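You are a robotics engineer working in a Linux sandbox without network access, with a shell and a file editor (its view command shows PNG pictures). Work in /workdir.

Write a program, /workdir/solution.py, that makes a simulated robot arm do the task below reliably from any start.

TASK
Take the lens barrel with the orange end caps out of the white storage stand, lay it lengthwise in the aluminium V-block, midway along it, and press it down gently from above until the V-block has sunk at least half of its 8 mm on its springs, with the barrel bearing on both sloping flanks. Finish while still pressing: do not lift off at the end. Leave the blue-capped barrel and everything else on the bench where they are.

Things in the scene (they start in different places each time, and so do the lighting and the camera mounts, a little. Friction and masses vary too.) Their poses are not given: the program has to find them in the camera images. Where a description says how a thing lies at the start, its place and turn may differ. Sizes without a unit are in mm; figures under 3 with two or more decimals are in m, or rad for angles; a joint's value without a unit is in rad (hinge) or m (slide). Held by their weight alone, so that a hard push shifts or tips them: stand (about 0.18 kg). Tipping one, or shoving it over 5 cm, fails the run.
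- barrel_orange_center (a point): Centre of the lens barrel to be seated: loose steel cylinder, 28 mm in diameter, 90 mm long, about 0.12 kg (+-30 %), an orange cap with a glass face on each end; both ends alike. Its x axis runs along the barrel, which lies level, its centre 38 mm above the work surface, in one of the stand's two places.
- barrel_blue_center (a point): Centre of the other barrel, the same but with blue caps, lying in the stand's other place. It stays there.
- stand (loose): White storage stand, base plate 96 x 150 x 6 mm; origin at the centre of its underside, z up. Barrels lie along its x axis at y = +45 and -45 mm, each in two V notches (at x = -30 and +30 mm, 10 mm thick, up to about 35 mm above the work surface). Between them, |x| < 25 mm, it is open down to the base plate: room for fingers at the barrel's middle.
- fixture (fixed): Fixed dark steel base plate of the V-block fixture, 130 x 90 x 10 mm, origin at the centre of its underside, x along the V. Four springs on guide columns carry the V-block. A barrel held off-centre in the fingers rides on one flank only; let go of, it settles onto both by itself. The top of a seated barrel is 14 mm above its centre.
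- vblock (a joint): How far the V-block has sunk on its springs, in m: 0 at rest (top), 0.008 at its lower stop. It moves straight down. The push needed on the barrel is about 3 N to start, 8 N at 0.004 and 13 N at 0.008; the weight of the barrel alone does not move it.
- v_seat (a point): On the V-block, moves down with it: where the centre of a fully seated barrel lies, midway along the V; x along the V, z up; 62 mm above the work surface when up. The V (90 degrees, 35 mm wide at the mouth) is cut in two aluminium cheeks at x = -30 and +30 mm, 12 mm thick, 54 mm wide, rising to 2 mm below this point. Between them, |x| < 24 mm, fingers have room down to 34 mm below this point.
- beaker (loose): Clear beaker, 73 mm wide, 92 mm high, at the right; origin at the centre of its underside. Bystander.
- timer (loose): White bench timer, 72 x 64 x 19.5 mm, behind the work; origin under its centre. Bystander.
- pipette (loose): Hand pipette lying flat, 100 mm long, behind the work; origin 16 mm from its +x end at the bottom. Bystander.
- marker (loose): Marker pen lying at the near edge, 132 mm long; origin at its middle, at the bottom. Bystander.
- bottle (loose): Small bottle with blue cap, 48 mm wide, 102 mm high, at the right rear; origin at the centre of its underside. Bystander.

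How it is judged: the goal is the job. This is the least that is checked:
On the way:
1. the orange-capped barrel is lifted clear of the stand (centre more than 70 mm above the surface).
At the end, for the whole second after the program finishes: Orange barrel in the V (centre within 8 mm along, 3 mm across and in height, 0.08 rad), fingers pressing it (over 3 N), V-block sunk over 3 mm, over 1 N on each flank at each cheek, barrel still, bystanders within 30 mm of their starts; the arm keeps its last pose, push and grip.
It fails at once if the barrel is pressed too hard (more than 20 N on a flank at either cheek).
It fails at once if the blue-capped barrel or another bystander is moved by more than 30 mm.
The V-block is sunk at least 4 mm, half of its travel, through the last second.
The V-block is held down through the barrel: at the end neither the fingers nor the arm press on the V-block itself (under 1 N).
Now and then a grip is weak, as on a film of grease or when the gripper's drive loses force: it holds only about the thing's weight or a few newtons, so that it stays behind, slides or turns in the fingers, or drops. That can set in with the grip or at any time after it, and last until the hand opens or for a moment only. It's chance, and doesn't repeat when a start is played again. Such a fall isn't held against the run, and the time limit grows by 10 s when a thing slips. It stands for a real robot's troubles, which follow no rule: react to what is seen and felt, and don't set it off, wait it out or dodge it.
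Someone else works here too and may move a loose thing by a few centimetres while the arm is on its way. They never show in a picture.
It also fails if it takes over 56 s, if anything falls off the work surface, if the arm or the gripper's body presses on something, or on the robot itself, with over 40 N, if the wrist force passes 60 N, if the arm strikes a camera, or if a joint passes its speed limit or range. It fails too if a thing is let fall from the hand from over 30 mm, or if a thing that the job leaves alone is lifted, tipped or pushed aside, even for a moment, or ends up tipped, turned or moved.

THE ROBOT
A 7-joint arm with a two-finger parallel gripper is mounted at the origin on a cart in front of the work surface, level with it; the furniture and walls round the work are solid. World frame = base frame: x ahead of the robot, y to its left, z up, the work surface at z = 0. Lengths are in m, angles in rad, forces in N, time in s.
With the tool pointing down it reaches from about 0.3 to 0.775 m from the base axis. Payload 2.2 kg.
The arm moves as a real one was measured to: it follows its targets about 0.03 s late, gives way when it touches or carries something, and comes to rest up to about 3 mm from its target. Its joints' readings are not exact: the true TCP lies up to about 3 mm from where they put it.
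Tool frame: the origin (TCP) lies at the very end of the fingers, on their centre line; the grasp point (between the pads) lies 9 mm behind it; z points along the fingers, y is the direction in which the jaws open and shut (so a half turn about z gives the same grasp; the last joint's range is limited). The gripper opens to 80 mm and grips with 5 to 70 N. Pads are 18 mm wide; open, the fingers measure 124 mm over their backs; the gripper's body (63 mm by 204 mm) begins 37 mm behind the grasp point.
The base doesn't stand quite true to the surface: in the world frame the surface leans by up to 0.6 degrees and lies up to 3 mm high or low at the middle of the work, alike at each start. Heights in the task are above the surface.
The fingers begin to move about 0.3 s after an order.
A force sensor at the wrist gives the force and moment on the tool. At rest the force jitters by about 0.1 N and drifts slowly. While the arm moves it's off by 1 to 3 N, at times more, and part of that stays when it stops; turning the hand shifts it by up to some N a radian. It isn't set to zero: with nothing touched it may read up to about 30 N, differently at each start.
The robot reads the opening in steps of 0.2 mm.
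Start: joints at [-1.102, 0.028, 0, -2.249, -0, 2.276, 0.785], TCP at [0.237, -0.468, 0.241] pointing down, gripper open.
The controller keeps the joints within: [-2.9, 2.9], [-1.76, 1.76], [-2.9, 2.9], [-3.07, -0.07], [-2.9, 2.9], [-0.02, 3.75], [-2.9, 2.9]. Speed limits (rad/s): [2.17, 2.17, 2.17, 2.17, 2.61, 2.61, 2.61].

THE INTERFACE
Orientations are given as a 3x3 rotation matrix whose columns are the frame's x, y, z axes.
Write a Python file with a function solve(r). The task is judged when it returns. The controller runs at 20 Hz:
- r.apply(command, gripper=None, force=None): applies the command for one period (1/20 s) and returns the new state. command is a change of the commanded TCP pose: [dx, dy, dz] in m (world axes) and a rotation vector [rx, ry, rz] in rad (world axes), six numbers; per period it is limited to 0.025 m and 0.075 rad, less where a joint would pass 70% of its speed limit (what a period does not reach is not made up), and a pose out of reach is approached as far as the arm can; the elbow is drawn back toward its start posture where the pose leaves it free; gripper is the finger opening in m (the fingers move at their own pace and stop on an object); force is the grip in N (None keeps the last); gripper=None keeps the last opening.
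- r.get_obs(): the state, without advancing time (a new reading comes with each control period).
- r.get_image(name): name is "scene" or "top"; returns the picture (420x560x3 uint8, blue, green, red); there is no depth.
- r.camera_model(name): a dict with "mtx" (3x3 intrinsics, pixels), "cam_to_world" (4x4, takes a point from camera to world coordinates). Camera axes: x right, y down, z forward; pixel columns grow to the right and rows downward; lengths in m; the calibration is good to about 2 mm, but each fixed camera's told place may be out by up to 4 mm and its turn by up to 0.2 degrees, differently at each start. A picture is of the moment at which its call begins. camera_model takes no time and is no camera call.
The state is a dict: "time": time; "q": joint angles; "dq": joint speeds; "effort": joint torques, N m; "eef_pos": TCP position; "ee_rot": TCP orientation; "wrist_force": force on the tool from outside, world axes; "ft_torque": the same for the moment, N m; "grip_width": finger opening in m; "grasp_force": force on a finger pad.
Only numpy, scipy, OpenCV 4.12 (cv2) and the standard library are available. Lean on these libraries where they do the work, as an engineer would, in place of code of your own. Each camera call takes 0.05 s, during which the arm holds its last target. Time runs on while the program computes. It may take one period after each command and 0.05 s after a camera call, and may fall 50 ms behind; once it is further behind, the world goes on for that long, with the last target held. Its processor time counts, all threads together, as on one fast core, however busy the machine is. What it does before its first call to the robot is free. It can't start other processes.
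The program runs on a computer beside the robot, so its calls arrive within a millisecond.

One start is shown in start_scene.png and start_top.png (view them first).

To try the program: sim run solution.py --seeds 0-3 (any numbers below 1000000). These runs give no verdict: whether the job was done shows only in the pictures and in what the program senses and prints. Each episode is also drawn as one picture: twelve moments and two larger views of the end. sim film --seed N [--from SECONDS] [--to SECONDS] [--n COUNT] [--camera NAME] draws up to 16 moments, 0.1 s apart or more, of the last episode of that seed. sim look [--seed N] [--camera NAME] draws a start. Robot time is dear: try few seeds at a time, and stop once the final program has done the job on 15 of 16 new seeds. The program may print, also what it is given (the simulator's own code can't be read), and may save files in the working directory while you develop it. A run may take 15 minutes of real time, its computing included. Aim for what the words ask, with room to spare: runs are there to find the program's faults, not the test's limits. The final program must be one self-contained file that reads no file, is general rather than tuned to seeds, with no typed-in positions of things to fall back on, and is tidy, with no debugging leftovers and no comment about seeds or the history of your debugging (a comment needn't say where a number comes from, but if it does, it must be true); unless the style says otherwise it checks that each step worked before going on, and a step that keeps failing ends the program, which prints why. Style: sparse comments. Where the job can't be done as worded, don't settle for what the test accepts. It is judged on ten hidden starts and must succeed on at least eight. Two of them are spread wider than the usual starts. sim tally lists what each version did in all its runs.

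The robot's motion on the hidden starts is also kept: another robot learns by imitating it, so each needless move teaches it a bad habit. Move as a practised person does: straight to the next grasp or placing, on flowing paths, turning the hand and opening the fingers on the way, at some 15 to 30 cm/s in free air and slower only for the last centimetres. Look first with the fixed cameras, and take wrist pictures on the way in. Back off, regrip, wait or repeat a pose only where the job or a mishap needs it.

View /workdir/start_scene.png

View /workdir/start_top.png

```bash
cd /workdir; ls -la; sim --help; sim run --help; sim look --help; nproc
```

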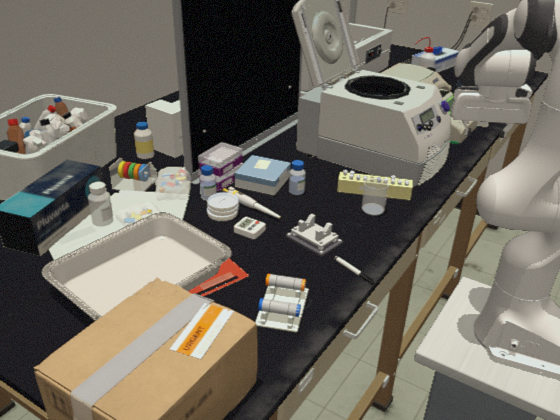

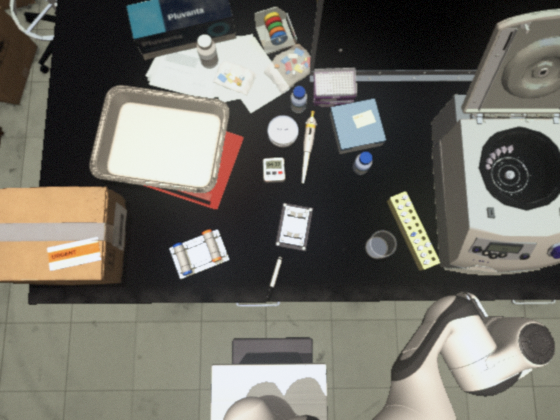

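```text
total 804
drwxr-xr-x  3 agent agent   4096 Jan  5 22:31 .
drwxr-xr-x 23 root  root    4096 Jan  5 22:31 ..
drwxr-xr-x  2 agent agent   4096 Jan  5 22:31 pics
-rw-r--r--  1 agent agent 428789 Jan  1  1970 start_scene.png
-rw-r--r--  1 agent agent 377246 Jan  1  1970 start_top.png
usage: sim [-h] {run,look,film,tally} ...

positional arguments:
  {run,look,film,tally}

options:
  -h, --help            show this help message and exit
usage: sim run [-h] [--seeds SEEDS] [--film] program

positional arguments:
  program

options:
  -h, --help     show this help message and exit
  --seeds SEEDS
  --film
usage: sim look [-h] [--seed SEED] [--camera CAMERA]

options:
  -h, --help       show this help message and exit
  --seed SEED
  --camera CAMERA
4
```

```bash
cd /workdir; mkdir -p data; cat > cap.py <<'E'
import numpy as np, pickle, glob
def solve(r):
    d={'obs':r.get_obs()}
    for n in ('top','scene'):
        d[n]=[r.get_image(n) for _ in range(3)]; d[n+'_m']=r.camera_model(n)
    import time
    k=int(d['top'][0].astype(np.int64).sum())
    pickle.dump(d,open('data/c%d.pkl'%k,'wb'))
    np.set_printoptions(precision=4,suppress=True)
    print(k,d['obs'],d['top_m'],d['scene_m'])
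E
sim run cap.py --seeds 0-5; ls -la data pics; sim look --seed 7
```

```text
seed 0: ran (1.6 s)
  peaks (forces smoothed over 0.04 s; joint_speed as a share of its limit): {'wrist_N': 0.05, 'joint_speed': 0.0}
  printed:
    75402730 {'time': 0.0, 'q': array([-1.1021,  0.0277,  0.0001, -2.2503,  0.    ,  2.2761,  0.7854]), 'dq': array([-0.0022, -0.0009, -0.0018,  0.0001,  0.0013,  0.0033,  0.0001]), 'effort': array([ -0.2637, -30.001 ,  -0.1662,  21.7345,   0.4722,   2.5818,
             0.1297]), 'eef_pos': array([ 0.2369, -0.4677,  0.2404]), 'ee_rot': array([[ 0.4518, -0.8921, -0.0008],
           [-0.8921, -0.4518,  0.0017],
           [-0.0019, -0.    , -1.    ]]), 'wrist_force': array([  3.302 ,   6.248 , -10.4591]), 'ft_torque': array([ 0.1903, -0.0159,  0.0472]), 'grasp_force': 0.0, 'grip_width': 0.08047800000000001} {'mtx': array([[471.0755,   0.    , 279.3524],
           [  0.    , 471.0755, 209.5283],
           [  0.    ,   0.    ,   1.    ]]), 'cam_to_world': array([[-0.003 , -0.9762,  0.217 ,  0.3119],
           [-1.    ,  0.0024, -0.0032,  0.0034],
           [ 0.0026, -0.217 , -0.9762,  1.3478],
           [ 0.    ,  0.    ,  0.    ,  1.    ]])} {'mtx': array([[571.6883,   0.    , 280.7576],
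           [  0.    , 571.6883, 224.5357],
           [  0.    ,   0.    ,   1.    ]]), 'cam_to_world': array([[-0.8603, -0.2567,  0.4405, -0.0912],
           [-0.509 ,  0.4816, -0.7134,  1.0309],
           [-0.029 , -0.838 , -0.545 ,  0.87  ],
           [ 0.    ,  0.    ,  0.    ,  1.    ]])}
seed 1: ran (1.6 s)
  peaks (forces smoothed over 0.04 s; joint_speed as a share of its limit): {'wrist_N': 0.05, 'joint_speed': 0.0}
  printed:
    76102420 {'time': 0.0, 'q': array([-1.1021,  0.0277,  0.0001, -2.2503,  0.    ,  2.2761,  0.7854]), 'dq': array([-0.0019, -0.0001,  0.0024,  0.002 ,  0.0015,  0.0016,  0.0007]), 'effort': array([ -0.2576, -29.9556,  -0.1444,  21.7885,   0.5126,   2.5992,
             0.129 ]), 'eef_pos': array([ 0.2369, -0.4677,  0.2404]), 'ee_rot': array([[ 0.4518, -0.8921, -0.0008],
           [-0.8921, -0.4518,  0.0017],
           [-0.0019, -0.    , -1.    ]]), 'wrist_force': array([ 0.9032, -6.0266, -2.6989]), 'ft_torque': array([ 0.0199, -0.0108,  0.0009]), 'grasp_force': 0.0, 'grip_width': 0.08047800000000001} {'mtx': array([[471.0755,   0.    , 279.3524],
           [  0.    , 471.0755, 209.5283],
           [  0.    ,   0.    ,   1.    ]]), 'cam_to_world': array([[-0.0191, -0.981 ,  0.1928,  0.3142],
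           [-0.9998,  0.0176, -0.0094, -0.008 ],
           [ 0.0058, -0.193 , -0.9812,  1.3449],
           [ 0.    ,  0.    ,  0.    ,  1.    ]])} {'mtx': array([[571.6883,   0.    , 280.7576],
           [  0.    , 571.6883, 224.5357],
           [  0.    ,   0.    ,   1.    ]]), 'cam_to_world': array([[-0.8411, -0.2882,  0.4576, -0.076 ],
           [-0.5407,  0.4653, -0.7008,  1.0487],
           [-0.011 , -0.8369, -0.5472,  0.8747],
           [ 0.    ,  0.    ,  0.    ,  1.    ]])}
seed 2: ran (1.6 s)
  peaks (forces smoothed over 0.04 s; joint_speed as a share of its limit): {'wrist_N': 0.05, 'joint_speed': 0.0}
  printed:
    74913864 {'time': 0.0, 'q': array([-1.1021,  0.0277,  0.0001, -2.2503,  0.    ,  2.2762,  0.7854]), 'dq': array([ 0.0014,  0.0008,  0.0013, -0.0015,  0.0013,  0.0005,  0.    ]), 'effort': array([ -0.2645, -29.9973,  -0.2122,  21.734 ,   0.4847,   2.5849,
             0.0807]), 'eef_pos': array([ 0.2369, -0.4677,  0.2404]), 'ee_rot': array([[ 0.4518, -0.8921, -0.0008],
           [-0.8921, -0.4518,  0.0017],
           [-0.0019, -0.    , -1.    ]]), 'wrist_force': array([-0.2478, -2.2388, -8.9944]), 'ft_torque': array([ 0.0697, -0.1222,  0.0261]), 'grasp_force': 0.0, 'grip_width': 0.08047800000000001} {'mtx': array([[471.0755,   0.    , 279.3524],
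           [  0.    , 471.0755, 209.5283],
           [  0.    ,   0.    ,   1.    ]]), 'cam_to_world': array([[-0.0241, -0.9772,  0.211 ,  0.2984],
           [-0.9997,  0.0248,  0.0008, -0.0146],
           [-0.006 , -0.2109, -0.9775,  1.3714],
           [ 0.    ,  0.    ,  0.    ,  1.    ]])} {'mtx': array([[571.6883,   0.    , 280.7576],
           [  0.    , 571.6883, 224.5357],
           [  0.    ,   0.    ,   1.    ]]), 'cam_to_world': array([[-0.8447, -0.2906,  0.4495, -0.0953],
           [-0.5352,  0.4659, -0.7046,  1.029 ],
           [-0.0047, -0.8358, -0.5491,  0.8805],
           [ 0.    ,  0.    ,  0.    ,  1.    ]])}
seed 3: ran (1.6 s)
  peaks (forces smoothed over 0.04 s; joint_speed as a share of its limit): {'wrist_N': 0.05, 'joint_speed': 0.0}
  printed:
    75027506 {'time': 0.0, 'q': array([-1.1021,  0.0277,  0.0001, -2.2503,  0.    ,  2.2761,  0.7854]), 'dq': array([ 0.0002,  0.0013, -0.0004, -0.001 ,  0.0002, -0.0014, -0.0002]), 'effort': array([ -0.2184, -29.9779,  -0.1885,  21.6926,   0.4835,   2.6112,
             0.1385]), 'eef_pos': array([ 0.2369, -0.4677,  0.2404]), 'ee_rot': array([[ 0.4518, -0.8921, -0.0008],
           [-0.8921, -0.4518,  0.0017],
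           [-0.0019, -0.    , -1.    ]]), 'wrist_force': array([2.9704, 0.0404, 0.3796]), 'ft_torque': array([-0.0067, -0.0445,  0.015 ]), 'grasp_force': 0.0, 'grip_width': 0.08047800000000001} {'mtx': array([[471.0755,   0.    , 279.3524],
           [  0.    , 471.0755, 209.5283],
           [  0.    ,   0.    ,   1.    ]]), 'cam_to_world': array([[-0.0123, -0.9798,  0.1997,  0.314 ],
           [-0.9999,  0.0131,  0.0024, -0.0151],
           [-0.005 , -0.1997, -0.9798,  1.3669],
           [ 0.    ,  0.    ,  0.    ,  1.    ]])} {'mtx': array([[571.6883,   0.    , 280.7576],
           [  0.    , 571.6883, 224.5357],
           [  0.    ,   0.    ,   1.    ]]), 'cam_to_world': array([[-0.8377, -0.3065,  0.452 , -0.0865],
           [-0.546 ,  0.4519, -0.7055,  1.0403],
           [ 0.0119, -0.8378, -0.5459,  0.8847],
           [ 0.    ,  0.    ,  0.    ,  1.    ]])}
seed 4: ran (1.6 s)
  peaks (forces smoothed over 0.04 s; joint_speed as a share of its limit): {'wrist_N': 0.05, 'joint_speed': 0.0}
  printed:
    71667085 {'time': 0.0, 'q': array([-1.1021,  0.0277,  0.0001, -2.2503,  0.    ,  2.2761,  0.7854]), 'dq': array([-0.0007, -0.0009, -0.001 ,  0.0007,  0.001 , -0.0005, -0.0003]), 'effort': array([ -0.2482, -30.034 ,  -0.2051,  21.7423,   0.4628,   2.6446,
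             0.0697]), 'eef_pos': array([ 0.2369, -0.4677,  0.2404]), 'ee_rot': array([[ 0.4518, -0.8921, -0.0008],
           [-0.8921, -0.4518,  0.0017],
           [-0.0019, -0.    , -1.    ]]), 'wrist_force': array([-7.4521, -0.6709, -2.2268]), 'ft_torque': array([-0.0156,  0.1923,  0.0635]), 'grasp_force': 0.0, 'grip_width': 0.08047800000000001} {'mtx': array([[471.0755,   0.    , 279.3524],
           [  0.    , 471.0755, 209.5283],
           [  0.    ,   0.    ,   1.    ]]), 'cam_to_world': array([[-0.0713, -0.9732,  0.2185,  0.316 ],
           [-0.9974,  0.0706, -0.0107, -0.0095],
           [-0.005 , -0.2187, -0.9758,  1.3424],
           [ 0.    ,  0.    ,  0.    ,  1.    ]])} {'mtx': array([[571.6883,   0.    , 280.7576],
           [  0.    , 571.6883, 224.5357],
           [  0.    ,   0.    ,   1.    ]]), 'cam_to_world': array([[-0.8453, -0.2944,  0.4458, -0.0799],
           [-0.5342,  0.4675, -0.7043,  1.0517],
           [-0.0011, -0.8336, -0.5524,  0.8945],
           [ 0.    ,  0.    ,  0.    ,  1.    ]])}
seed 5: ran (1.6 s)
  peaks (forces smoothed over 0.04 s; joint_speed as a share of its limit): {'wrist_N': 0.05, 'joint_speed': 0.0}
  printed:
    71399339 {'time': 0.0, 'q': array([-1.1021,  0.0277,  0.0001, -2.2503,  0.    ,  2.2761,  0.7854]), 'dq': array([-0.0011, -0.0019,  0.0007,  0.0001,  0.0012, -0.0029, -0.0015]), 'effort': array([ -0.2293, -30.045 ,  -0.1635,  21.6717,   0.4546,   2.5736,
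             0.1483]), 'eef_pos': array([ 0.2369, -0.4677,  0.2404]), 'ee_rot': array([[ 0.4518, -0.8921, -0.0008],
           [-0.8921, -0.4518,  0.0017],
           [-0.0019, -0.    , -1.    ]]), 'wrist_force': array([ 1.3888, -7.334 , -1.4488]), 'ft_torque': array([-0.504 , -0.0539, -0.184 ]), 'grasp_force': 0.0, 'grip_width': 0.08047800000000001} {'mtx': array([[471.0755,   0.    , 279.3524],
           [  0.    , 471.0755, 209.5283],
           [  0.    ,   0.    ,   1.    ]]), 'cam_to_world': array([[-0.0353, -0.9741,  0.2234,  0.2895],
           [-0.9994,  0.035 , -0.0055, -0.009 ],
           [-0.0025, -0.2234, -0.9747,  1.3716],
           [ 0.    ,  0.    ,  0.    ,  1.    ]])} {'mtx': array([[571.6883,   0.    , 280.7576],
           [  0.    , 571.6883, 224.5357],
           [  0.    ,   0.    ,   1.    ]]), 'cam_to_world': array([[-0.8422, -0.2712,  0.466 , -0.0853],
           [-0.5389,  0.4528, -0.7103,  1.0573],
           [-0.0184, -0.8493, -0.5275,  0.8721],
           [ 0.    ,  0.    ,  0.    ,  1.    ]])}
6 run
data:
total 24848
drwxr-xr-x 2 agent agent    4096 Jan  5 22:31 .
drwxr-xr-x 4 agent agent    4096 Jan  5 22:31 ..
-rw-r--r-- 1 agent agent 4235305 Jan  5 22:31 c71399339.pkl
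-rw-r--r-- 1 agent agent 4235305 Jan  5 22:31 c71667085.pkl
-rw-r--r-- 1 agent agent 4235305 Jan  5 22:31 c74913864.pkl
-rw-r--r-- 1 agent agent 4235305 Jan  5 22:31 c75027506.pkl
-rw-r--r-- 1 agent agent 4235305 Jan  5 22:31 c75402730.pkl
-rw-r--r-- 1 agent agent 4235305 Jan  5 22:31 c76102420.pkl

pics:
total 8
drwxr-xr-x 2 agent agent 4096 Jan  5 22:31 .
drwxr-xr-x 4 agent agent 4096 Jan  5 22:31 ..
picture: /workdir/pics/look_1.png
```

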